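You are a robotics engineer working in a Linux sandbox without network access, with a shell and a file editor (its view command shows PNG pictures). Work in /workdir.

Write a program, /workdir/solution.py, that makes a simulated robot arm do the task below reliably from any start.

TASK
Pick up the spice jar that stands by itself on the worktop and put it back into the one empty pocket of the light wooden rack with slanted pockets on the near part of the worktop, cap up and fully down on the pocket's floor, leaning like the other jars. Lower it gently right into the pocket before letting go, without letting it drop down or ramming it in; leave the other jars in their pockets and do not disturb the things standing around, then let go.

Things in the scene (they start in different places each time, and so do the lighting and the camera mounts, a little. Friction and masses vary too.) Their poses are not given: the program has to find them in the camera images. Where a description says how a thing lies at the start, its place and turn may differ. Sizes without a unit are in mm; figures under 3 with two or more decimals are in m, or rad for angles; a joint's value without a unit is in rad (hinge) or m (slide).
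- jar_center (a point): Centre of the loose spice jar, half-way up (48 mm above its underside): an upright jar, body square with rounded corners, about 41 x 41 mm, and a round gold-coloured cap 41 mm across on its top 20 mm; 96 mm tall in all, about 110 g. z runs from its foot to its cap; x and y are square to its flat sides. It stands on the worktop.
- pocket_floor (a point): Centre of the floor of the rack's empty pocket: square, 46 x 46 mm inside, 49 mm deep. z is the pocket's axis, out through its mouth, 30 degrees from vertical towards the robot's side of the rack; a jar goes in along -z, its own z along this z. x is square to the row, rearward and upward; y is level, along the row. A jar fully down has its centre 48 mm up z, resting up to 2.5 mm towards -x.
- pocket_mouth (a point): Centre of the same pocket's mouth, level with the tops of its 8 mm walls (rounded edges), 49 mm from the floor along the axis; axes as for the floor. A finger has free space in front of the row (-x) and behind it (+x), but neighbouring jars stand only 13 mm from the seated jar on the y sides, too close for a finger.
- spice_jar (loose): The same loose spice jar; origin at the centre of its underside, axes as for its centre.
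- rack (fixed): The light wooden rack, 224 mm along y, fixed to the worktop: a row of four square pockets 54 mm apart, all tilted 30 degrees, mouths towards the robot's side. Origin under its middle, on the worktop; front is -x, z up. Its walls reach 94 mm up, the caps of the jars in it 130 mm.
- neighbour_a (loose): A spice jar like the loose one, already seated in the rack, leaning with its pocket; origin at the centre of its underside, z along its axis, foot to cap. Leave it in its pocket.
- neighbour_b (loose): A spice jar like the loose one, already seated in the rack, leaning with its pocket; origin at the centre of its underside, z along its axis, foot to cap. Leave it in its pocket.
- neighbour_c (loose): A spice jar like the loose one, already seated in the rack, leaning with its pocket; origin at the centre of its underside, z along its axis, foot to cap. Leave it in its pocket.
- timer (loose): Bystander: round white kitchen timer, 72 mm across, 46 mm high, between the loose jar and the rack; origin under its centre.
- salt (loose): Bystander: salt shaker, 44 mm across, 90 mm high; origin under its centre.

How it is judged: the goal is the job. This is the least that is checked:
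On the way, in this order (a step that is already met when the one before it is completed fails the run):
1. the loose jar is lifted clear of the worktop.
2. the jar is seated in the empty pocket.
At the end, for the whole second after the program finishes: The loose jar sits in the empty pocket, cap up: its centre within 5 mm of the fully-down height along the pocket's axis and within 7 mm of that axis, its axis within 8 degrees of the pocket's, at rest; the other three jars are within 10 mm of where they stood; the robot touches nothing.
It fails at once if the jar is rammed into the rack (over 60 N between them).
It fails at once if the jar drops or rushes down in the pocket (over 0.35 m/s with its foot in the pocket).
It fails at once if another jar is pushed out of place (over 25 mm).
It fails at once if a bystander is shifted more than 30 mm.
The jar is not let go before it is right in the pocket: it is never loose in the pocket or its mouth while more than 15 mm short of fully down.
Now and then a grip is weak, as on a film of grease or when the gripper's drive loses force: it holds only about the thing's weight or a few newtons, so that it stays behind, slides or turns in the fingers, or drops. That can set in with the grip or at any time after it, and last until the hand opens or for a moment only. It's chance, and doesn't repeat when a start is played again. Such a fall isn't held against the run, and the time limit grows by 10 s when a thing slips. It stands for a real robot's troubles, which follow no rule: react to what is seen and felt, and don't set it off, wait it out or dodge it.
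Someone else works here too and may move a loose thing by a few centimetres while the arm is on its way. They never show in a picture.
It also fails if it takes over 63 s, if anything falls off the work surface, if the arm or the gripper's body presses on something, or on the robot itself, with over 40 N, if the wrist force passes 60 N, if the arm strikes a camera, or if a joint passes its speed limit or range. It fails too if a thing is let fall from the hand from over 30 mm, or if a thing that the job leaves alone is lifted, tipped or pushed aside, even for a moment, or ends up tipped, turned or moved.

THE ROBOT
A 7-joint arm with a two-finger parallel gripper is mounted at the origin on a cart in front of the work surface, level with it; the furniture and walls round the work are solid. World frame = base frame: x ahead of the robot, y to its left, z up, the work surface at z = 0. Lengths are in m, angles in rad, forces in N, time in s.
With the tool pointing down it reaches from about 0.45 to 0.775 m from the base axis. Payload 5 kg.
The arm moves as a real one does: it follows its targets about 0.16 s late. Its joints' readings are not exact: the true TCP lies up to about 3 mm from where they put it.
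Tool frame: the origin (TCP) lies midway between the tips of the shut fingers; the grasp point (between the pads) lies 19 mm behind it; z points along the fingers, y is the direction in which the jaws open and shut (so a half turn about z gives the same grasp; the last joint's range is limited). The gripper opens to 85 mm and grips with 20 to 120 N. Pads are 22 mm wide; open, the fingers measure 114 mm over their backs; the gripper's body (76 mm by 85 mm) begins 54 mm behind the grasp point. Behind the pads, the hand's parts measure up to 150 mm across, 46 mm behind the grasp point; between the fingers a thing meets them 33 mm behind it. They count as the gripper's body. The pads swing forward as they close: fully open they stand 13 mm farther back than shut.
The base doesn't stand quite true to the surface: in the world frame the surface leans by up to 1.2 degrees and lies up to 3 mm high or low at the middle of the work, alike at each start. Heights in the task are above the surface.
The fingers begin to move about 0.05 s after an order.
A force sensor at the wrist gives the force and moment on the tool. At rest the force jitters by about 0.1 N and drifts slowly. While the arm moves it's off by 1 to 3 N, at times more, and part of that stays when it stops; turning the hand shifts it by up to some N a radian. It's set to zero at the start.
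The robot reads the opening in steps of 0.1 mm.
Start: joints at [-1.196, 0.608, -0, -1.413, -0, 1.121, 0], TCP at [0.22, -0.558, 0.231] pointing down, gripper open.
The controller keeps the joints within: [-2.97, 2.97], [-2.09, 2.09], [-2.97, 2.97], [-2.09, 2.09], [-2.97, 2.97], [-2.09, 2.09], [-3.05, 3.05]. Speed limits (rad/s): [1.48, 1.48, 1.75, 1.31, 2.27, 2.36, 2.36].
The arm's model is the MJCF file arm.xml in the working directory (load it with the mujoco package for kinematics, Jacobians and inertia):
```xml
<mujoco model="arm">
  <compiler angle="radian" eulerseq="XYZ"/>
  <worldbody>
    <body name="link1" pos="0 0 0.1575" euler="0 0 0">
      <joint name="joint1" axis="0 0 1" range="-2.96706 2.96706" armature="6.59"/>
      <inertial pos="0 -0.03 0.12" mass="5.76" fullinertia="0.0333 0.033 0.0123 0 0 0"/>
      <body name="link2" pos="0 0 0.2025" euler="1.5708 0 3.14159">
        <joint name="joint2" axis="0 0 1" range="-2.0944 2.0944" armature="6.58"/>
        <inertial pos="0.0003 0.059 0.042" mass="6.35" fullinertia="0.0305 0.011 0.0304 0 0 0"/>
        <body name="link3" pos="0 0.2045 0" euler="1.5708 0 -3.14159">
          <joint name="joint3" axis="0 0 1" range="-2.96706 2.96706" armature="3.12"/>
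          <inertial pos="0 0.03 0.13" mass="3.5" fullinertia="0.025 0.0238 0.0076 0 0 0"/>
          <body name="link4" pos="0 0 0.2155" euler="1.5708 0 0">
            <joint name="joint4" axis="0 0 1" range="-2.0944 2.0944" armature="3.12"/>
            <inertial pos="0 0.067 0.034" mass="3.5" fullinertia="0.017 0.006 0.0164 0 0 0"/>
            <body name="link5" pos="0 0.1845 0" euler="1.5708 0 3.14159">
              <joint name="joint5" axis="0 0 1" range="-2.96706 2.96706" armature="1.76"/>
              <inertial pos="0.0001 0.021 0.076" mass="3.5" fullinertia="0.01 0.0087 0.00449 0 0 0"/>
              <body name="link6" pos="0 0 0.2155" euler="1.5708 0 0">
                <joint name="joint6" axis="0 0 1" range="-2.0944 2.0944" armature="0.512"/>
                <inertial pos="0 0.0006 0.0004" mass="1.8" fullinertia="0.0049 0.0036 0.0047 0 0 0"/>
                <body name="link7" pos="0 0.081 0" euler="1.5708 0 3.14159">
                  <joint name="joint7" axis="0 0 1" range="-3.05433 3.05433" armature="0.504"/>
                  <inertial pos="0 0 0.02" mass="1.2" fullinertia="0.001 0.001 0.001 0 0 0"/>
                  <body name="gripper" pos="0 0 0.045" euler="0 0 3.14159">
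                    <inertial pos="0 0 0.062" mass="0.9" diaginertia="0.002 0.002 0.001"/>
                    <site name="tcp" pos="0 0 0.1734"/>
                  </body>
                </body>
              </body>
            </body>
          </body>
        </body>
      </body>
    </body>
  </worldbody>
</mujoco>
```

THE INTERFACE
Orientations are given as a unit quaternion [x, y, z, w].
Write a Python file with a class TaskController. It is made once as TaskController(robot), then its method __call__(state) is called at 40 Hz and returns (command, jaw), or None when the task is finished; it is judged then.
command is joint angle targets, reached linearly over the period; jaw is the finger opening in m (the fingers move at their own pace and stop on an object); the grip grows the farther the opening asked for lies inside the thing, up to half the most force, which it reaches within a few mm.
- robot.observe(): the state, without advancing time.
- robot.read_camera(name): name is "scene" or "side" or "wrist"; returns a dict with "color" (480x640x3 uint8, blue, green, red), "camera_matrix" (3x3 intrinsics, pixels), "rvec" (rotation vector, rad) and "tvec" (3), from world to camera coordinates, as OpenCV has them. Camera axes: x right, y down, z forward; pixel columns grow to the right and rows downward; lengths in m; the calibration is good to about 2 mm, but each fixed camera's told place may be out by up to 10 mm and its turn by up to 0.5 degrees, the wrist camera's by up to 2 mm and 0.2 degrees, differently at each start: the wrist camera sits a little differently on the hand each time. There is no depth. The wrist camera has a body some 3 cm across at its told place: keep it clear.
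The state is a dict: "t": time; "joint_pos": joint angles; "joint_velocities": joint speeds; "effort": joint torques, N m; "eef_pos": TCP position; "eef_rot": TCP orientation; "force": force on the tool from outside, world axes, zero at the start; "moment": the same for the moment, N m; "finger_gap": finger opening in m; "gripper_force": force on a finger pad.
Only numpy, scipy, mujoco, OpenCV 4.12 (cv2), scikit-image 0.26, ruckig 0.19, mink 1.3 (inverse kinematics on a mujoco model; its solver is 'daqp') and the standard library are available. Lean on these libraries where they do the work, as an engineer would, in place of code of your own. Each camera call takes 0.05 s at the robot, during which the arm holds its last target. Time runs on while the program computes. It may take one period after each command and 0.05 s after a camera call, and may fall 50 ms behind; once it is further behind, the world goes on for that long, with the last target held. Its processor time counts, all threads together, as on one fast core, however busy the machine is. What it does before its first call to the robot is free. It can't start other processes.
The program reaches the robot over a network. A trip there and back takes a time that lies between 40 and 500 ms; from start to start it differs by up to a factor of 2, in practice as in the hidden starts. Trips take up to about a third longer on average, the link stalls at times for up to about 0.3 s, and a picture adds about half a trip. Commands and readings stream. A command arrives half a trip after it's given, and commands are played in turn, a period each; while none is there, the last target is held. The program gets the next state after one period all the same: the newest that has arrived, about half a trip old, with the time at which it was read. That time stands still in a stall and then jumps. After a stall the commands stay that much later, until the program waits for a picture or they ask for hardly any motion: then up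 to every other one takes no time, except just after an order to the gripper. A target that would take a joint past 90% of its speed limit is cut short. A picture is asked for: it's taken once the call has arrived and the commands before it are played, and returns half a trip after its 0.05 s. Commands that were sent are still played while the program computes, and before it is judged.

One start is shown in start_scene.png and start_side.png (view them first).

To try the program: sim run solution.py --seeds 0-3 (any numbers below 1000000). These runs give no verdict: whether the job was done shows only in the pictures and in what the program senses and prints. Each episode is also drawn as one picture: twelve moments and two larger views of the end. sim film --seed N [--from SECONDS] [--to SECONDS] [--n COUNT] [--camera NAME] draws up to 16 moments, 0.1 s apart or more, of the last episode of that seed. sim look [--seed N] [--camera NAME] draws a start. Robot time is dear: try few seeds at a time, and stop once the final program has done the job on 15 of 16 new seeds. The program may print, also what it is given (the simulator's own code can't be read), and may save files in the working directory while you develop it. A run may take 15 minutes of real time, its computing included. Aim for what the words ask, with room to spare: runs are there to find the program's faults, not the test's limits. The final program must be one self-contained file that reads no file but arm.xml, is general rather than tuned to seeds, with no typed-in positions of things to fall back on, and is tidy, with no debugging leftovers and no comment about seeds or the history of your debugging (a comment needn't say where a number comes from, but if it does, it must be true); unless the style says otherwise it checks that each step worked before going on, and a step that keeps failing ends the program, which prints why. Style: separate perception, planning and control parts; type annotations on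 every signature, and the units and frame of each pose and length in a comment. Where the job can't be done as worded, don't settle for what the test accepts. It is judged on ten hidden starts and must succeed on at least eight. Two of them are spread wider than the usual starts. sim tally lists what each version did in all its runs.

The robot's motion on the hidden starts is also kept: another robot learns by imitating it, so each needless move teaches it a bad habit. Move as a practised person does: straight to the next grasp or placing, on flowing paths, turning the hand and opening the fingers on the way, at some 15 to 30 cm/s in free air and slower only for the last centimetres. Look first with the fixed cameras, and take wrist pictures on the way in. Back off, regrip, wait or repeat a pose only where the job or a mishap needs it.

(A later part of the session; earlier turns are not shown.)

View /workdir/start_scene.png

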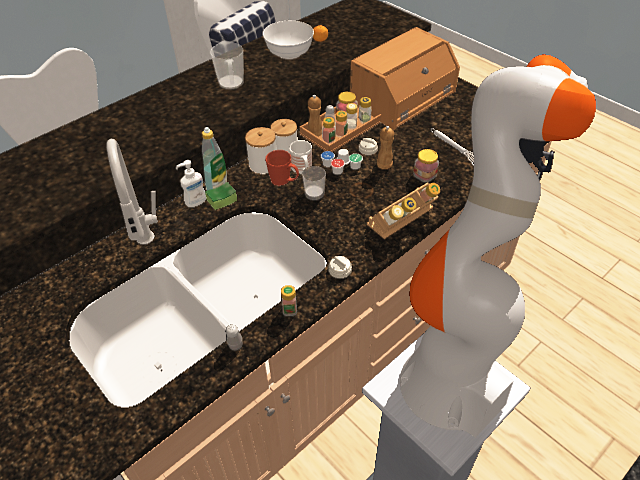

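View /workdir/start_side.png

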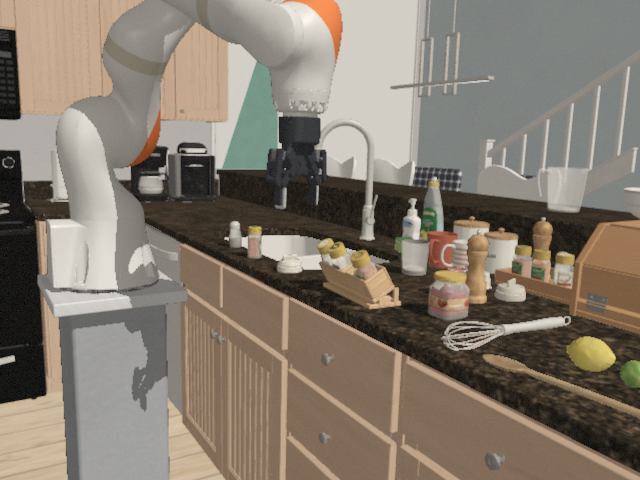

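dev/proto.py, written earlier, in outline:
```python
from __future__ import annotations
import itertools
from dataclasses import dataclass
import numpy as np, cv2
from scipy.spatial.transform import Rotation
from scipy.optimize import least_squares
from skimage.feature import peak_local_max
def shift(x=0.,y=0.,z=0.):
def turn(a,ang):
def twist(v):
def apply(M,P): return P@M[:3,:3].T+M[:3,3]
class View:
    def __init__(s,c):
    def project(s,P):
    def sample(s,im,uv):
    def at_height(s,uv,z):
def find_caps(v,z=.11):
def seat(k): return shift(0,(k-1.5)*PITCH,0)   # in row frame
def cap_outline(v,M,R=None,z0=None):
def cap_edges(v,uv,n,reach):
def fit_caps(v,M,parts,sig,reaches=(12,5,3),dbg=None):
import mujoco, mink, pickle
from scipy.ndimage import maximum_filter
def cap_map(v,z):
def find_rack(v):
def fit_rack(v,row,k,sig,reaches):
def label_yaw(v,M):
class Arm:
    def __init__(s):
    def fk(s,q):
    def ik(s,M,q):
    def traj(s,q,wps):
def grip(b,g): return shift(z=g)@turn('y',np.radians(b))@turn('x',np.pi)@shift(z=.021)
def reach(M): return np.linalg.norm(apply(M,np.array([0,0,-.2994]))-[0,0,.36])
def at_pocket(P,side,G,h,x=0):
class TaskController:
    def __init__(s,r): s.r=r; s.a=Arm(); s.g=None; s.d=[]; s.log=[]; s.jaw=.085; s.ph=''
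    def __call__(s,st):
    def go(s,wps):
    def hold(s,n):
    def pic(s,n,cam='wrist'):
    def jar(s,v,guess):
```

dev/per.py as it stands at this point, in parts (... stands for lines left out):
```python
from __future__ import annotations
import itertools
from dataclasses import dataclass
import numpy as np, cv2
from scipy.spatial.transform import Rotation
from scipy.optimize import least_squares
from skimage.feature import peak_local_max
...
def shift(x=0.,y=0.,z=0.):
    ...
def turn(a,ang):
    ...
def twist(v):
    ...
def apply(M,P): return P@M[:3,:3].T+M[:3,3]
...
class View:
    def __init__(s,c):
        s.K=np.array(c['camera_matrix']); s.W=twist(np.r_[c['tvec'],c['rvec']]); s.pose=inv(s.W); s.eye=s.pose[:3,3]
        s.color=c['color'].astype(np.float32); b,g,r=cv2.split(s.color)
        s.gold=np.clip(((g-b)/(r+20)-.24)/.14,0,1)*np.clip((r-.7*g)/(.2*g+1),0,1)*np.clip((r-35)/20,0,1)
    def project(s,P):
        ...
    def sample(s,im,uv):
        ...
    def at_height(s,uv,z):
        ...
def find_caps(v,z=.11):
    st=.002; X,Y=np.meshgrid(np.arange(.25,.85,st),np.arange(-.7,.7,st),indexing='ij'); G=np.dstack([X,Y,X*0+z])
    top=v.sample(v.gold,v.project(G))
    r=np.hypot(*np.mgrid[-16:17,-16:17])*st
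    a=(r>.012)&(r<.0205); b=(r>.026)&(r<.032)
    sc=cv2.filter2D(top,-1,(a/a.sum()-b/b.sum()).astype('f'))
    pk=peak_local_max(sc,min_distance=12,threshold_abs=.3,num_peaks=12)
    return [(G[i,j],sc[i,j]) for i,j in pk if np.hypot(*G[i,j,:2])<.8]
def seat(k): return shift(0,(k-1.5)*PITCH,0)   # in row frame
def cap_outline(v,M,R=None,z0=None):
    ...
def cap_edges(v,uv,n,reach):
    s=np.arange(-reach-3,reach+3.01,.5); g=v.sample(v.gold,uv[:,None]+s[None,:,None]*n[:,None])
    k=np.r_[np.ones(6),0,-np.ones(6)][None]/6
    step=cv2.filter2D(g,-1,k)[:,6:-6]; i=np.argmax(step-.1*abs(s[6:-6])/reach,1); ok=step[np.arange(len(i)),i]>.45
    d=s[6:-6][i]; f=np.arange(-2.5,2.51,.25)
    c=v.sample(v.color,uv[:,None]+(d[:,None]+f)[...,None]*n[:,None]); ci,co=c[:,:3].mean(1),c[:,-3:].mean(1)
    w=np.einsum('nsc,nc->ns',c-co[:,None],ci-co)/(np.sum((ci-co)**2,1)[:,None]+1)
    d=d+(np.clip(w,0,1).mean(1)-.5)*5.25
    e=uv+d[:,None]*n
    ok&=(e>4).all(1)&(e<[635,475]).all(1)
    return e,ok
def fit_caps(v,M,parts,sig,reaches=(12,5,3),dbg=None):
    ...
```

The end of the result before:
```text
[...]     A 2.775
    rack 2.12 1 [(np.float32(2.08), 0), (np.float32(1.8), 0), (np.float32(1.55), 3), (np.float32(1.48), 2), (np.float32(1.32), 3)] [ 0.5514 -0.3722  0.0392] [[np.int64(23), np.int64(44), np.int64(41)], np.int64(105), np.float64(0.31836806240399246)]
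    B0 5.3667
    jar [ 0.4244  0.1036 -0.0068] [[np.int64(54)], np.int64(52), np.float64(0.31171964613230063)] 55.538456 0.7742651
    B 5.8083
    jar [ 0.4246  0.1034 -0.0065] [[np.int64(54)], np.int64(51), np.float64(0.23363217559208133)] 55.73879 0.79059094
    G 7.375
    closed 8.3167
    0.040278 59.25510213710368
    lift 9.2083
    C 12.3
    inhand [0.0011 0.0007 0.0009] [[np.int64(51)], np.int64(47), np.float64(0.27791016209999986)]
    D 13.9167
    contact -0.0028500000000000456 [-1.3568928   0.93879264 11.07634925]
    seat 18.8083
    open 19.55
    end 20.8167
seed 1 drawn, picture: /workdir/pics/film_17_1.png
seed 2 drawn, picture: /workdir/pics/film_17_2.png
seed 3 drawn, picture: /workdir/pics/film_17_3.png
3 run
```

```bash
cd /workdir/dev; ls ../data/pr_*; cat > f.py <<'E'
from proto import *
import glob
np.set_printoptions(precision=2,suppress=True,linewidth=200)
a=Arm(); ims=[]
for f in sorted(glob.glob('/workdir/data/pr_*')):
    d,log=pickle.load(open(f,'rb')); P=d[0]['P'];G=d[0]['G']; print(f)
    pos=lambda q:(inv(P)@a.fk(q)@inv(G))[:3,3]*1000
    ic=next(i for i,l in enumerate(log) if l[2]=='contact')
    for i,(st,o,ph) in enumerate(log):
        if o is not None and (ic-14<i<ic+22 and i%2==0 or ph=='G' and i%2==0 or ph in('closed','lift','D','seat') and i%12==0): print(ph,round(st['t'],3),pos(o[0]),pos(st['joint_pos']),P[:3,:3].T@st['force'],round(st['finger_gap']*1e3,2),round(st['gripper_force'],1))
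    ims+=[c['color'] for c in d if c['name'] in ('A','B','lift','C','D','seat')]
cv2.imwrite('/workdir/pics/m1.png',np.vstack([np.hstack(ims[i:i+3]) for i in range(0,len(ims),3)]))
E
python f.py
```

View /workdir/pics/m1.png

```text
../data/pr_321367.pkl
../data/pr_352875.pkl
/workdir/data/pr_321367.pkl
G 7.4 [-219.75  462.77   75.93] [-219.7   462.74   75.98] [-0.48 -0.15 -0.03] 69.97 0.0
G 7.45 [-219.75  462.77   75.93] [-219.73  462.77   75.97] [-0.38 -0.06  0.13] 69.97 0.0
G 7.5 [-219.75  462.77   75.93] [-219.73  462.76   75.95] [-0.33 -0.13 -0.01] 69.97 0.0
G 7.55 [-219.75  462.77   75.93] [-219.73  462.76   75.94] [-0.41 -0.14 -0.02] 69.97 0.0
G 7.6 [-219.75  462.77   75.93] [-219.74  462.77   75.93] [-0.49 -0.17  0.04] 64.24 0.0
G 7.65 [-219.75  462.77   75.93] [-219.75  462.75   75.93] [-0.38 -0.21  0.03] 57.04 0.0
G 7.7 [-219.75  462.77   75.93] [-219.75  462.77   75.93] [-0.46 -0.22  0.03] 49.54 0.0
G 7.75 [-219.75  462.77   75.93] [-219.74  462.77   75.94] [-0.61 -0.33 -0.26] 41.9 0.1
G 7.8 [-219.75  462.77   75.93] [-219.71  462.74   76.13] [ 4.32 -1.89  7.39] 40.28 59.2
G 7.85 [-219.75  462.77   75.93] [-219.68  462.75   76.12] [ 4.22 -1.65  8.35] 40.28 59.3
G 7.9 [-219.75  462.77   75.93] [-219.69  462.76   76.12] [ 4.12 -1.62  8.36] 40.28 59.3
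G 7.95 [-219.75  462.77   75.93] [-219.7   462.75   76.13] [ 4.08 -1.65  8.33] 40.28 59.3
G 8.0 [-219.75  462.77   75.93] [-219.69  462.75   76.13] [ 4.2  -1.61  8.33] 40.28 59.3
G 8.05 [-219.75  462.77   75.93] [-219.7   462.76   76.13] [ 4.18 -1.66  8.29] 40.28 59.3
closed 8.542 [-215.78  462.84   82.48] [-219.69  462.74   76.13] [ 3.75 -1.67  7.61] 40.28 59.3
closed 8.842 [-204.95  462.74  101.49] [-215.07  462.8    83.9 ] [-1.9   0.25 -1.12] 40.13 60.3
lift 9.383 [-201.09  462.96  107.46] [-204.79  462.72  101.78] [-1.22 -0.16 -0.81] 40.13 60.4
lift 9.683 [-173.03  460.42  150.78] [-199.74  462.98  109.9 ] [-1.34 -0.68 -1.45] 40.13 60.3
lift 9.983 [-127.22  410.29  157.78] [-171.92  458.47  148.63] [-1.97  1.13 -1.46] 40.13 60.4
lift 10.283 [-83.7  336.25 158.29] [-127.02  409.81  157.21] [ 0.59 -1.72 -0.77] 40.13 60.4
lift 10.583 [-50.6  253.34 165.7 ] [-83.72 336.31 158.23] [-0.46  0.14 -2.03] 40.13 60.4
lift 10.883 [-16.75 189.22 153.3 ] [-50.13 254.86 164.33] [-1.6  -0.13 -1.12] 40.13 60.4
lift 11.183 [ 14.3  121.23 136.73] [-16.61 189.71 152.88] [-0.39  1.95 -1.63] 40.13 60.4
lift 11.483 [ 36.22  41.24 126.34] [ 14.24 121.35 136.7 ] [-2.02  0.2  -0.93] 40.13 60.4
lift 11.783 [ 42.71  -1.01 123.94] [ 35.91  42.37 126.4 ] [-1.88 -1.6  -1.16] 40.13 60.4
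D 14.067 [-0.    0.   57.37] [-0.05 -0.02 59.98] [-0.32 -0.3  -0.61] 40.13 60.4
D 14.367 [-0.    0.   52.87] [-0.03 -0.01 57.3 ] [-0.08 -0.39 -0.66] 40.13 60.4
D 14.667 [-0.    0.   48.37] [-0.06 -0.01 52.85] [-0.49 -0.57 -0.76] 40.13 60.4
D 14.967 [-0.    0.   43.87] [-0.05 -0.01 48.35] [-0.69 -0.23 -0.57] 40.13 60.4
D 15.267 [ 0. -0. 39.] [-0.04  0.05 43.87] [-0.49  0.29  0.53] 40.13 60.4
D 15.567 [ 0. -0. 30.] [-0.05  0.42 38.62] [-0.25  2.39 -0.28] 40.13 60.4
D 15.867 [ 0. -0. 21.] [-0.05  0.41 30.01] [-0.22  2.25 -0.47] 40.13 60.4
D 16.167 [ 0. -0. 12.] [-0.04  0.39 21.01] [-0.47  2.05 -0.37] 40.13 60.4
D 16.467 [0.  0.  6.6] [-0.05  0.36 12.01] [-0.53  1.87 -0.25] 40.13 60.4
D 16.767 [0.  0.  4.8] [-0.07  0.34  6.74] [-0.45  1.89 -0.35] 40.13 60.4
D 17.067 [0. 0. 3.] [-0.06  0.35  4.8 ] [-0.5   2.14 -0.08] 40.13 60.4
D 17.367 [0.  0.  1.2] [-0.05  0.35  3.01] [-0.31  1.82 -0.35] 40.13 60.4
D 17.667 [ 0.   0.  -0.6] [-0.08  0.35  1.19] [-0.14  1.77 -0.35] 40.13 60.4
D 17.767 [ 0.   0.  -1.2] [-0.05  0.34  0.59] [-0.02  2.12 -0.29] 40.13 60.4
D 17.817 [ 0.   0.  -1.5] [-0.04  0.35  0.3 ] [-0.3   2.16 -0.16] 40.13 60.4
D 17.867 [ 0.   0.  -1.8] [-0.07  0.35 -0.01] [-0.58  2.23 -0.18] 40.13 60.4
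D 17.917 [ 0.   0.  -2.1] [-0.06  0.33 -0.3 ] [-0.32  2.13 -0.32] 40.13 60.4
D 17.967 [ 0.   0.  -2.4] [-0.04  0.34 -0.6 ] [-0.13  1.89 -0.25] 40.13 60.4
D 18.017 [ 0.   0.  -2.7] [-0.07  0.35 -0.91] [-0.22  1.68 -0.18] 40.13 60.4
contact 18.067 [ 0.    0.   -2.85] [-0.06  0.33 -1.16] [-1.78  0.47 10.02] 40.13 61.2
contact 18.117 [ 0.    0.   -2.85] [-0.07  0.3  -1.26] [-3.5  -0.06 19.62] 40.13 62.0
contact 18.167 [ 0.    0.   -2.85] [-0.05  0.28 -1.36] [-4.89 -0.7  29.47] 40.13 62.9
contact 18.217 [ 0.    0.   -2.85] [-0.04  0.26 -1.45] [-6.49 -1.17 39.52] 40.13 63.8
contact 18.267 [ 0.    0.   -2.85] [-0.05  0.26 -1.52] [-8.11 -1.3  48.04] 40.13 64.5
contact 18.317 [ 0.    0.   -2.85] [-0.04  0.24 -1.57] [-8.89 -1.38 52.99] 40.13 65.0
contact 18.367 [ 0.    0.   -2.85] [-0.03  0.23 -1.58] [-9.63 -1.47 55.68] 40.13 65.2
contact 18.417 [ 0.    0.   -2.85] [-0.06  0.25 -1.6 ] [-10.01  -1.42  57.41] 40.13 65.3
contact 18.467 [ 0.    0.   -2.85] [-0.03  0.26 -1.59] [-10.18  -1.4   58.16] 40.13 65.4
contact 18.517 [ 0.    0.   -2.85] [-0.05  0.24 -1.61] [-10.19  -1.42  58.56] 40.13 65.4
seat 18.567 [ 0.    0.   -2.85] [-0.03  0.24 -1.6 ] [-10.2   -1.34  58.86] 40.13 65.5
seat 19.108 [ 0.    0.   -2.85] [ 0.02 -0.05 -2.8 ] [ 0.36 -0.4   0.13] 57.04 0.0
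/workdir/data/pr_352875.pkl
G 6.817 [-176.52  297.6    57.58] [-175.8   297.4    58.18] [ 0.16  1.09 -2.1 ] 69.97 0.0
G 7.058 [-176.52  297.6    57.58] [-176.49  297.59   57.63] [ 0.64  1.06 -1.63] 69.97 0.0
G 7.108 [-176.52  297.6    57.58] [-176.51  297.6    57.61] [ 0.69  1.18 -1.51] 69.97 0.0
G 7.158 [-176.52  297.6    57.58] [-176.51  297.59   57.6 ] [ 0.62  1.09 -1.77] 69.38 0.0
G 7.208 [-176.52  297.6    57.58] [-176.5   297.61   57.58] [ 0.6   0.93 -1.6 ] 63.06 0.0
G 7.258 [-176.52  297.6    57.58] [-176.5   297.59   57.59] [ 0.61  0.98 -1.59] 55.71 0.0
G 7.308 [-176.52  297.6    57.58] [-176.53  297.6    57.58] [ 0.73  1.07 -1.49] 48.22 0.0
G 7.358 [-176.52  297.6    57.58] [-176.54  297.6    57.59] [ 8.19 -0.52  7.3 ] 40.72 19.4
G 7.408 [-176.52  297.6    57.58] [-176.43  297.59   57.75] [ 4.24 -0.66  5.35] 40.13 59.4
G 7.458 [-176.52  297.6    57.58] [-176.43  297.58   57.76] [ 4.69 -0.59  5.83] 40.13 59.5
G 7.508 [-176.52  297.6    57.58] [-176.42  297.59   57.76] [ 4.54 -0.57  5.83] 40.13 59.5
G 7.558 [-176.52  297.6    57.58] [-176.43  297.59   57.76] [ 4.6  -0.56  5.74] 40.13 59.5
G 7.608 [-176.52  297.6    57.58] [-176.45  297.58   57.76] [ 4.57 -0.48  5.8 ] 40.13 59.5
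G 7.658 [-176.52  297.6    57.58] [-176.43  297.59   57.76] [ 4.49 -0.54  5.94] 40.13 59.5
closed 8.15 [-171.35  297.52   66.06] [-176.41  297.55   57.82] [ 1.27  0.29 -0.13] 40.13 60.0
closed 8.45 [-161.46  297.18   83.3 ] [-169.27  297.44   69.72] [ 0.24  1.1  -3.39] 40.13 60.4
lift 8.942 [-156.17  297.24   91.34] [-161.4   297.16   83.37] [-0.4   0.94 -2.64] 40.13 60.4
lift 9.242 [-126.24  292.41  135.52] [-152.41  297.21   97.58] [ 0.14  1.2  -3.64] 40.13 60.4
lift 9.542 [-76.99 239.24 146.93] [-120.33  287.01  136.21] [-0.03  3.51 -1.4 ] 40.13 60.4
lift 9.842 [-29.68 164.01 155.93] [-71.23 231.16 147.45] [ 1.24 -0.55 -1.29] 40.13 60.4
lift 10.142 [  8.76 102.12 142.  ] [-25.21 158.33 154.  ] [ 1.38 -2.05 -0.64] 40.13 60.4
lift 10.442 [ 38.32  25.55 127.38] [ 12.62  94.87 139.7 ] [-0.72 -0.95  0.21] 40.13 60.4
lift 10.742 [ 44.27  -1.41 124.68] [ 39.15  21.37 126.86] [-2.71 -2.18 -1.82] 40.13 60.4
D 12.925 [-0.    0.   56.62] [-0.06 -0.07 59.78] [-1.76 -0.9  -0.55] 40.13 60.4
D 13.225 [-0.    0.   52.12] [-0.06  0.01 56.07] [-1.76 -1.   -0.99] 40.13 60.4
D 13.525 [-0.    0.   47.62] [-0.06 -0.01 51.6 ] [-2.23 -0.87 -1.31] 40.13 60.4
D 13.725 [-0.    0.   44.62] [-0.06  0.01 48.6 ] [-2.24 -0.96 -1.35] 40.13 60.4
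D 13.775 [-0.    0.   43.87] [-0.08  0.01 47.85] [-1.99 -0.96 -1.27] 40.13 60.4
D 13.825 [-0.    0.   43.12] [-0.06 -0.   47.1 ] [-2.08 -0.92 -1.89] 40.13 60.4
D 13.875 [-0.    0.   42.37] [-0.05 -0.02 46.35] [-1.92 -0.94 -1.32] 40.13 60.4
D 13.925 [-0.    0.   41.62] [-0.06  0.01 45.6 ] [-2.33 -0.38 -0.79] 40.13 60.5
D 13.975 [-0.    0.   40.87] [-0.07  0.16 44.89] [-2.17  1.45  1.03] 40.13 60.5
D 14.025 [-0.    0.   40.12] [-0.04  0.42 44.19] [-2.41  2.75  2.46] 40.13 60.6
contact 14.075 [-0.    0.   40.12] [-0.05  0.67 43.49] [-2.16  4.72  4.3 ] 40.13 60.7
contact 14.125 [-0.    0.   40.12] [-0.05  0.84 42.73] [-1.9   5.51  0.12] 40.13 60.6
contact 14.175 [-0.    0.   40.12] [-0.09  0.97 41.97] [-1.62  5.86  0.51] 40.13 60.6
contact 14.225 [-0.    0.   40.12] [-0.11  1.02 41.3 ] [-2.01  5.67  0.41] 40.13 60.6
contact 14.275 [-0.    0.   40.12] [-0.1   1.01 40.84] [-2.08  5.71  0.12] 40.13 60.6
contact 14.325 [-0.    0.   40.12] [-0.14  1.04 40.56] [-2.28  5.82  0.2 ] 40.13 60.6
contact 14.375 [-0.    0.   40.12] [-0.13  1.02 40.4 ] [-2.29  5.77  0.27] 40.13 60.6
contact 14.425 [-0.    0.   40.12] [-0.13  1.06 40.31] [-2.28  5.82  0.04] 40.13 60.6
contact 14.475 [-0.    0.   40.12] [-0.11  1.06 40.27] [-2.47  6.08  0.14] 40.13 60.6
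contact 14.525 [-0.    0.   40.12] [-0.11  1.06 40.24] [-2.49  6.03  0.21] 40.13 60.6
```

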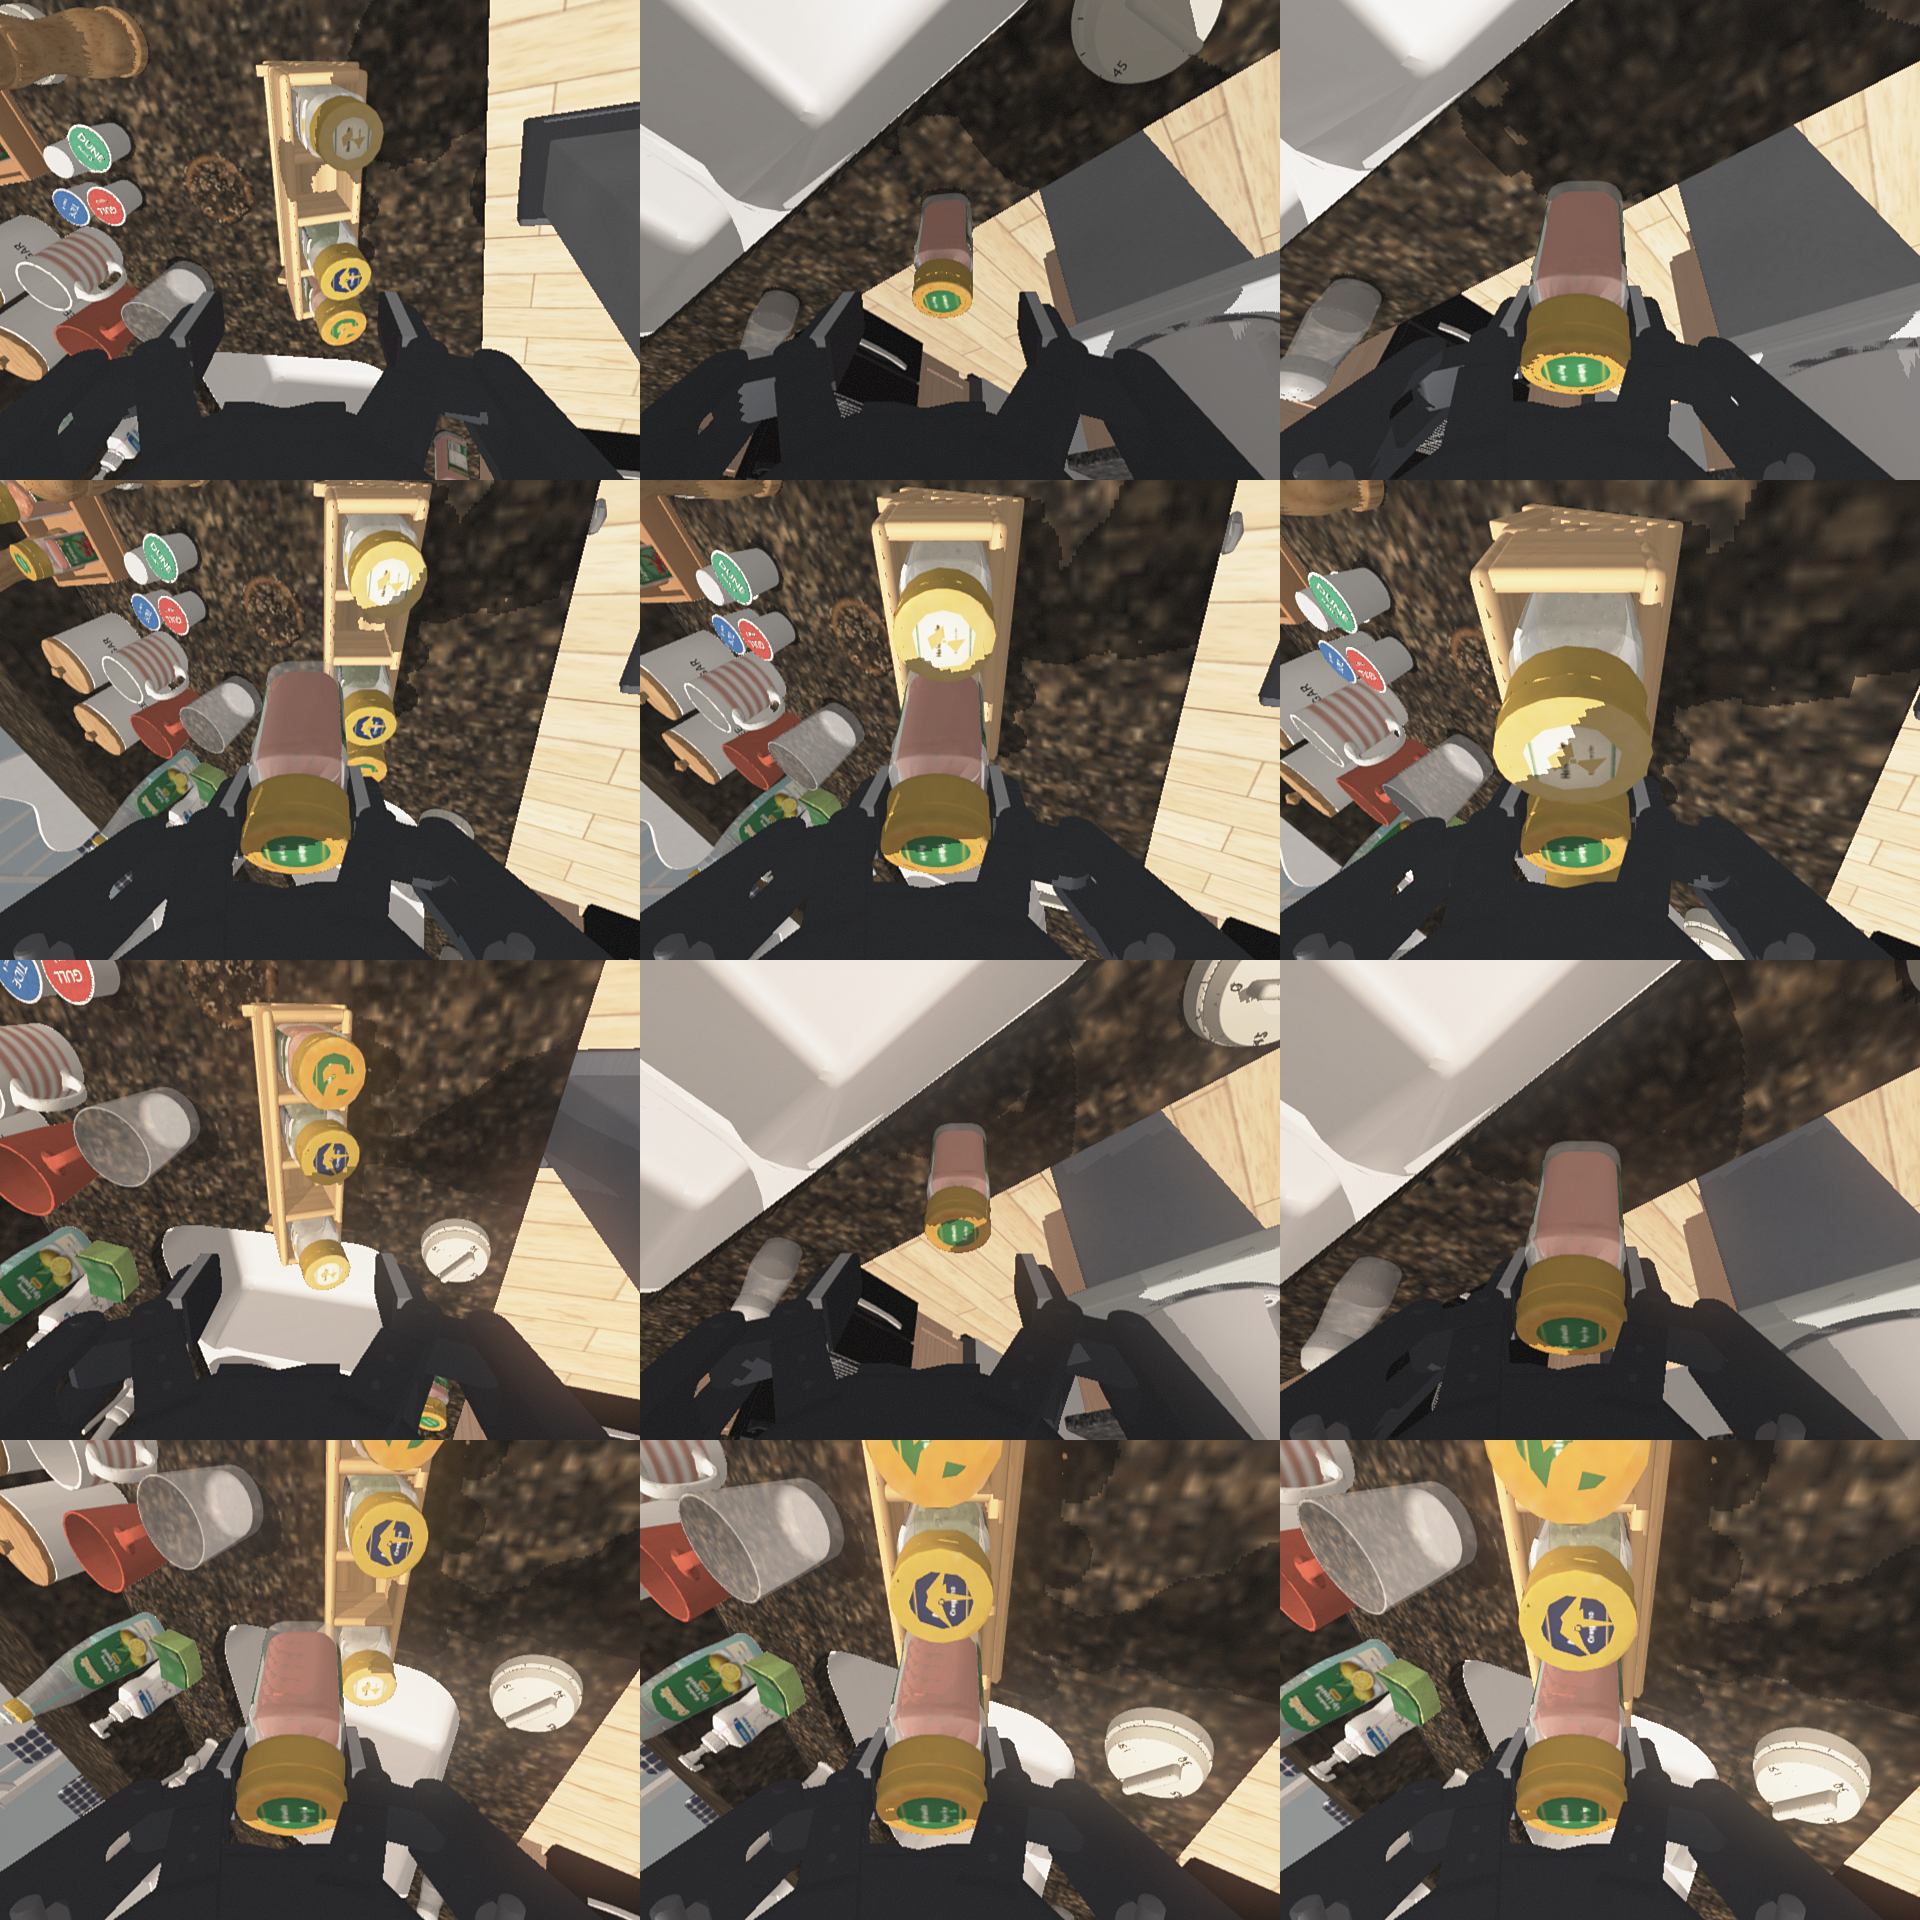

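```bash
cd /workdir/dev; cat > g.py <<'E'
from proto import *
import glob
D=[pickle.load(open(f,'rb'))[0] for f in sorted(glob.glob('/workdir/data/pr_*'))]
get=lambda d,n:next(c for c in d if c['name']==n)
rows=[]
for d,n in [(D[0],'A'),(D[0],'C'),(D[1],'A'),(D[1],'B'),(D[1],'C')]:
    im=get(d,n)['color']; f=im.astype('f'); b,g,r=cv2.split(f)
    veil=cv2.blur(cv2.erode(cv2.blur(f.min(2),(3,3)),np.ones((161,161))),(121,121)); print(veil[::120,::160].round())
    i1=(g-b)/(r+20); i2=(g-b)/np.maximum(r-veil+15,20); hue=(g-b)/np.maximum(r-b,20); pink=(r-2*g+b)/(r+20)
    J=lambda x,a,b:cv2.applyColorMap(np.clip((x-a)/(b-a)*255,0,255).astype('uint8'),cv2.COLORMAP_JET)
    rows.append(np.hstack([x[20:410,220:440] for x in [im,J(i1,0,.5),J(i2,0,.5),J(hue,.4,.9),J(pink,-.1,.3)]]))
rows.append(rows[0]*0)
cv2.imwrite('/workdir/pics/m1.png',np.hstack([np.vstack(rows[:3]),np.vstack(rows[3:])]))
def crop(c,u,v,w,h,k): return cv2.resize(c['color'][v-h:v+h,u-w:u+w],None,fx=k,fy=k,interpolation=cv2.INTER_CUBIC)
cv2.imwrite('/workdir/pics/m2.png',np.hstack([crop(get(D[0],'G'),300,290,80,125,4),crop(get(D[0],'C'),300,290,80,125,4),crop(get(D[1],'C'),300,290,80,125,4)]))
E
python g.py
```

View /workdir/pics/m1.png

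View /workdir/pics/m2.png

```text
[[30. 30. 23. 17.]
 [28. 25. 21. 14.]
 [27. 23. 23. 18.]
 [25. 21. 27. 25.]]
[[25. 25. 27. 18.]
 [24. 24. 24. 19.]
 [24. 24. 25. 25.]
 [29. 26. 28. 27.]]
[[31. 30. 32. 28.]
 [30. 30. 30. 26.]
 [23. 22. 30. 28.]
 [20. 19. 29. 36.]]
[[149. 146.  35.  30.]
 [143.  56.  28.  27.]
 [ 28.  19.  23.  33.]
 [ 19.  15.  18.  31.]]
[[28. 38. 39. 28.]
 [25. 26. 35. 27.]
 [25. 24. 32. 33.]
 [29. 24. 27. 36.]]
```

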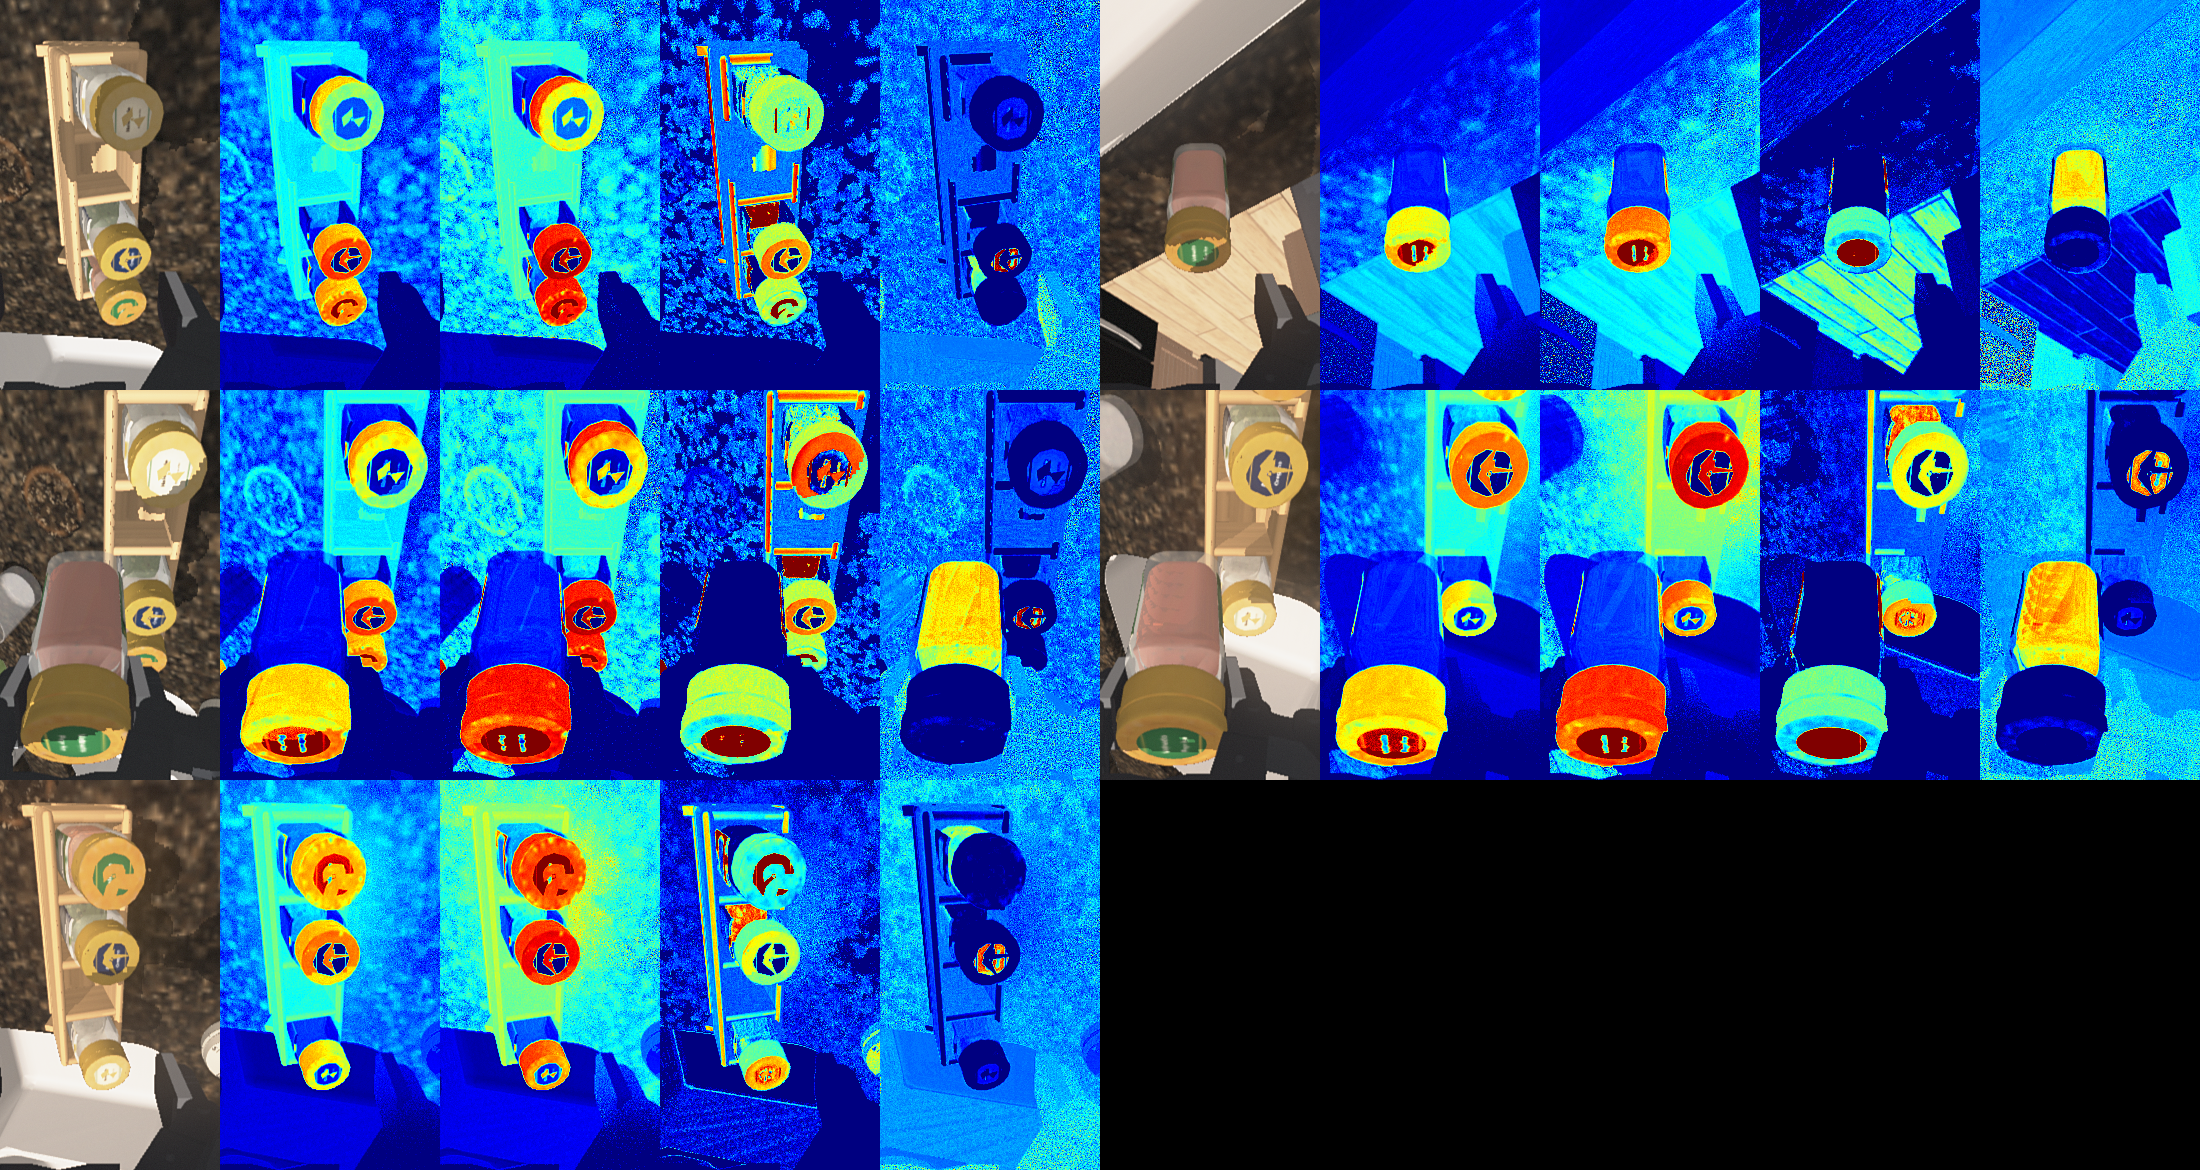

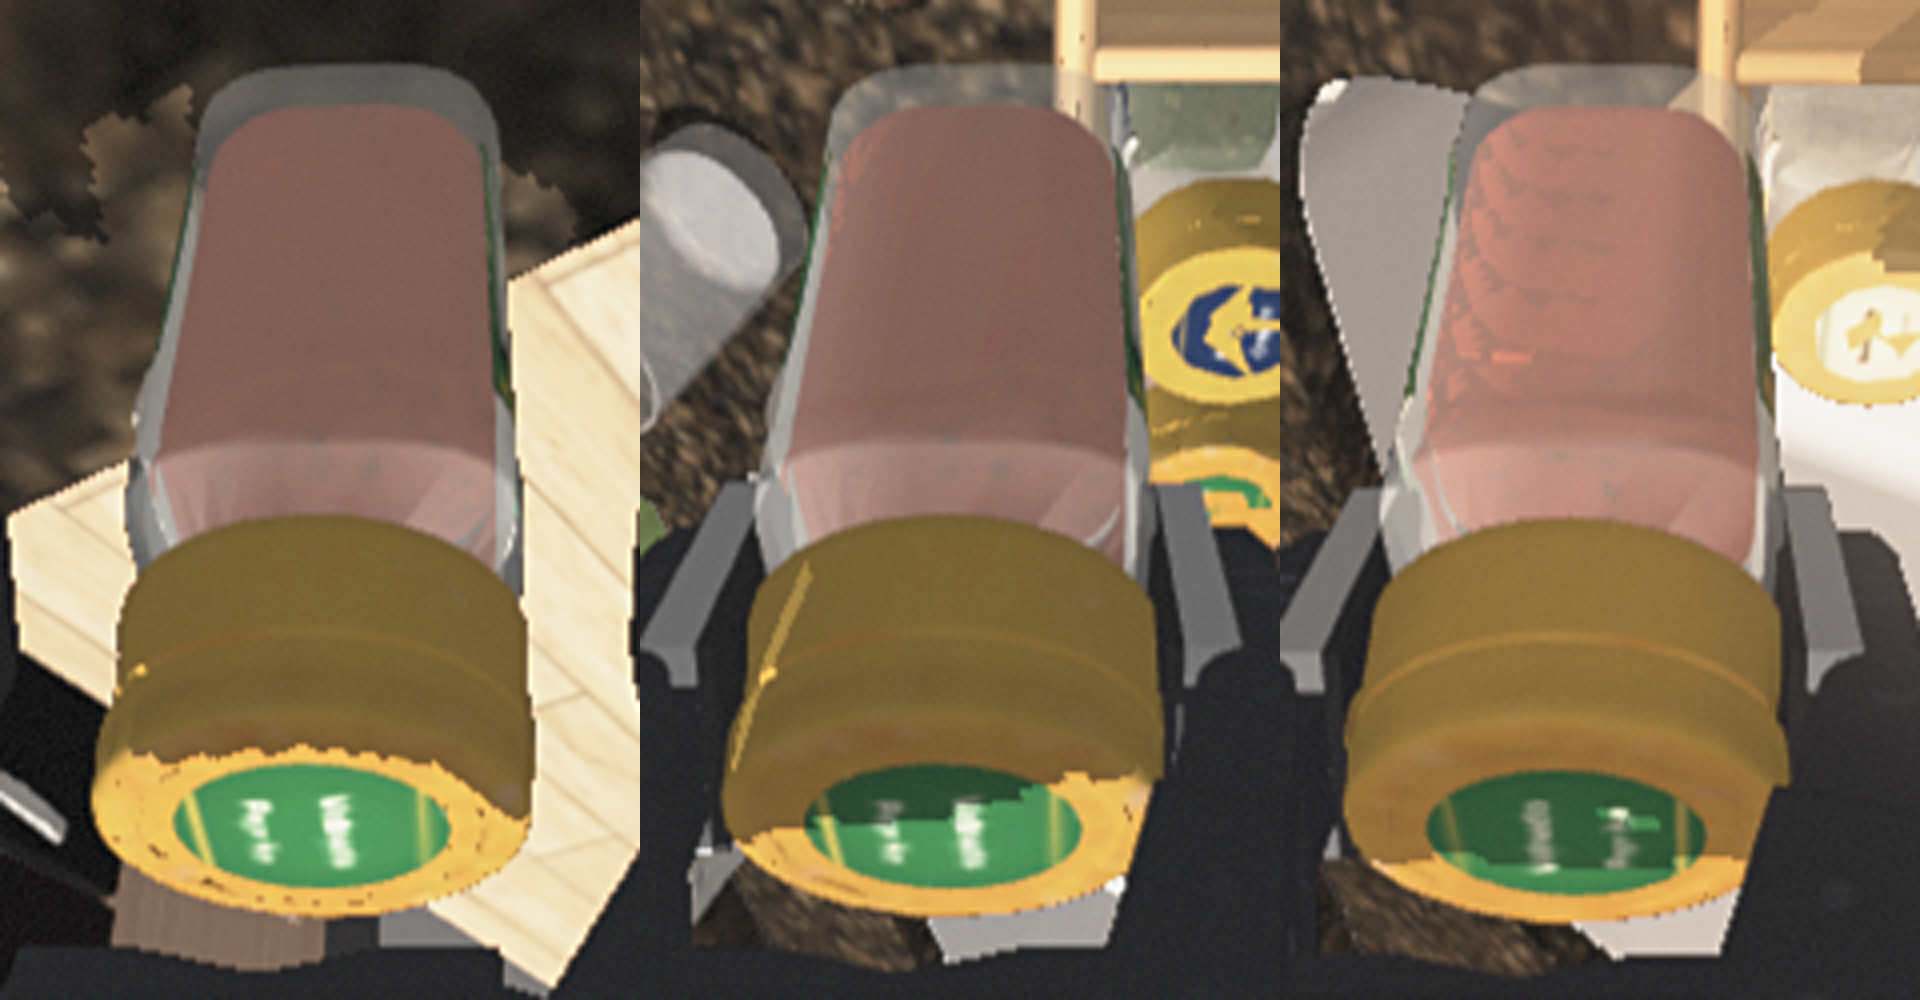

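```bash
cd /workdir/dev; sed -i 's|s.gold=np.clip(((g-b)/(r+20)-.24)/.14,0,1)|s.gold=np.clip(((g-b)/(r+20)-.17)/.18,0,1)|; s|ok=step\[np.arange(len(i)),i\]>.45|ok=step[np.arange(len(i)),i]>.25|; s|threshold_abs=.3,|threshold_abs=.2,|' per.py; cat per.py proto.in > proto.py
cat > cal.py <<'E'
from proto import *
import glob,sys
np.set_printoptions(precision=2,suppress=True,linewidth=200)
D=[pickle.load(open(f,'rb'))[0] for f in sorted(glob.glob('/workdir/data/pr_*'))]
EX=[pickle.load(open(f,'rb')) for f in sorted(glob.glob('/workdir/data/ex1_*'))]
def obs(v,M,others=()):
    P,uv,n=cap_outline(v,M); e,ok=cap_edges(v,uv,n,3)
    for o in others:
        h=cv2.convexHull(cap_outline(v,o)[1].astype('f')); ok&=np.array([cv2.pointPolygonTest(h,u,True)<-4 for u in uv.tolist()])
    return P[ok],e[ok],n[ok]
def shape(P,s):
    t=(P[:,2]-.076)/.02; r=s[0]*(1-t)+s[1]*t
    return np.c_[P[:,:2]*(r/20.5)[:,None],(s[2]*(1-t)+96*t)/1000]
# loose jar
O=[];M0=[]
for ei,(d,names) in enumerate([(d,('B0','B','G')) for d in D]+[(EX[0],('near','near2')),(EX[1],('far','near','near2'))]):
    M=None
    for c in d:
        if c['name'] in names:
            v=View(c)
            if M is None: M=shift(*max((p for p in find_caps(v,.08) if p[0][1]>0 and p[0][0]<.55),key=lambda p:p[1])[0])
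            M,*q=fit_caps(v,shift(*M[:3,3]),[shift(z=-.086)],[.01,.01,.01,.005,.005,1e-4]); print(ei,c['name'],M[:3,3]*1e3,q)
            O.append((ei,v,*obs(v,M@shift(z=-.086))))
    M0.append(M[:3,3])
n=len(M0)
def res(x):
    r=[];cam=x[5+3*n:].reshape(n,6)
    for ei,v,P,e,N in O:
        M=shift(*M0[ei]+x[5+3*ei:8+3*ei]/1e3)@twist(np.r_[0,0,0,np.radians(x[3:5]),0])@shift(z=-.086)
        M=v.pose@twist(cam[ei]*np.r_[[1e-3]*3,[.002]*3])@v.W@M
        r.append(np.sum((v.project(apply(M,shape(P,x)))-e)*N,1)/.4)
    return np.r_[np.concatenate(r),cam.ravel()]
s=least_squares(res,np.r_[20.5,20.5,76,np.zeros(2+9*n)],loss='soft_l1'); print('loose',s.x[:5],np.median(abs(s.fun))*.4); print(np.array(M0)*1e3+s.x[5:5+3*n].reshape(n,3)); print(s.x[5+3*n:].reshape(n,6))
# neighbours
O=[];M0=[]
for ei,d in enumerate(D):
    row,k=d[0]['row'],d[0]['k']; js=[j for j in range(4) if j!=k]; M0.append(row)
    for c in d:
        if c['name'] in ('A','C','D','seat','end'):
            v=View(c); r2,*q=fit_rack(v,row,k,[.003,.003,.003,.002,.002,.002],(6,3)); print(ei,c['name'],(inv(row)@r2)[:3,3]*1e3,q)
            for i,j in enumerate(js):
                o=obs(v,r2@seat(j)@shift(-.0025),[r2@seat(m)@shift(-.0025) for m in js if m!=j])
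                if len(o[0])>20: O.append((ei,i,j,v,*o))
n=len(D)
def res(x):
    r=[];cam=x[3+6*n:3+12*n].reshape(n,6);off=x[3+12*n:].reshape(n,3,3)
    for ei,i,j,v,P,e,N in O:
        M=M0[ei]@shift(z=.086)@twist(x[3+6*ei:9+6*ei]*np.r_[[1e-3]*3,[.01745]*3])@shift(z=-.086)@seat(j)@shift(-.0025)@shift(*off[ei,i]/1e3)
        M=v.pose@twist(cam[ei]*np.r_[[1e-3]*3,[.002]*3])@v.W@M
        r.append(np.sum((v.project(apply(M,shape(P,x)))-e)*N,1)/.4)
    return np.r_[np.concatenate(r),cam.ravel(),(off*[1,1,3]).ravel()]
s=least_squares(res,np.r_[20.5,20.5,76,np.zeros(21*n)],loss='soft_l1'); print('nb',s.x[:3],np.median(abs(s.fun))*.4); print(s.x[3:3+12*n].reshape(-1,6)); print(s.x[3+12*n:].reshape(-1,3))
E
python cal.py
```

```text
0 B0 [424.38 103.61  79.22] [[np.int64(54)], np.int64(51), np.float64(0.2969396178120698)]
0 B [424.6  103.36  79.57] [[np.int64(54)], np.int64(51), np.float64(0.24464278105181736)]
0 G [424.94 102.75  80.52] [[np.int64(54)], np.int64(47), np.float64(0.30266108078543663)]
1 B0 [460.17  96.43  79.59] [[np.int64(54)], np.int64(52), np.float64(0.21402801397690596)]
1 B [460.21  96.46  79.58] [[np.int64(54)], np.int64(50), np.float64(0.1848029018445298)]
1 G [460.96  96.37  81.01] [[np.int64(54)], np.int64(47), np.float64(0.3097166344016017)]
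2 near [494.38 182.16  78.95] [[np.int64(54)], np.int64(51), np.float64(0.18912788427113952)]
2 near2 [493.3  180.06  78.63] [[np.int64(54)], np.int64(50), np.float64(0.3005752080239701)]
3 far [425.37 104.92  77.51] [[np.int64(54)], np.int64(52), np.float64(0.1838459034679926)]
3 near [424.76 103.61  79.41] [[np.int64(54)], np.int64(51), np.float64(0.20750246792194477)]
3 near2 [424.21 102.37  79.48] [[np.int64(54)], np.int64(48), np.float64(0.22661031176162316)]
loose [20.75 20.01 77.21  0.12  0.41] 0.16445392890633526
[[426.88 101.26  81.45]
 [462.97  95.15  81.74]
 [497.12 179.79  80.95]
 [426.46 101.72  82.78]]
[[ 0.03  0.03  0.02 -0.72  0.06  0.1 ]
 [ 0.02 -0.04 -0.03 -1.22  1.6   0.08]
 [ 0.37  1.06  0.88 -0.46  0.41  0.17]
 [ 0.01 -0.06 -0.05  2.24  0.58  1.69]]
0 A [ 0.   -0.07  0.11] [[np.int64(52), np.int64(43), np.int64(41)], np.int64(132), np.float64(0.2836474498545347)]
0 C [-0.73  0.59  0.29] [[np.int64(54), np.int64(42), np.int64(16)], np.int64(89), np.float64(0.41327179843551903)]
0 D [-0.21 -0.16  0.55] [[np.int64(54), np.int64(3), np.int64(4)], np.int64(45), np.float64(0.4900454270024756)]
0 seat [ 0.55 -0.69  0.04] [[np.int64(43), np.int64(8), np.int64(0)], np.int64(38), np.float64(0.6457251060318518)]
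0 end [0.22 0.07 0.61] [[np.int64(54), np.int64(10), np.int64(35)], np.int64(84), np.float64(0.4594546220833722)]
1 A [-0.02 -0.05  0.01] [[np.int64(54), np.int64(54), np.int64(54)], np.int64(157), np.float64(0.2597659734105163)]
1 C [-0.89  0.68  1.07] [[np.int64(18), np.int64(54), np.int64(54)], np.int64(118), np.float64(0.310514936530787)]
1 D [-0.58  0.2   0.37] [[np.int64(20), np.int64(54), np.int64(4)], np.int64(53), np.float64(0.5598975674069152)]
1 seat [-0.53 -0.08  0.28] [[np.int64(23), np.int64(54), np.int64(32)], np.int64(61), np.float64(0.7973543717248333)]
nb [21.08 20.46 75.79] 0.2771779988840977
[[-2.68 -0.17 -1.19  0.89 -0.52  0.48]
 [-2.38  0.85 -0.53  0.27 -0.41  0.74]
 [-2.41  0.16  1.28 -1.46  0.66  6.31]
 [-1.88  0.23  0.64  0.52 -0.26  7.82]]
[[ 0.13 -0.44  2.68]
 [-0.39  0.38 -0.12]
 [ 0.24  0.04 -0.28]
 [-0.05 -0.47 -0.04]
 [ 0.09 -0.33  0.67]
 [-0.05  1.1  -0.41]]
```

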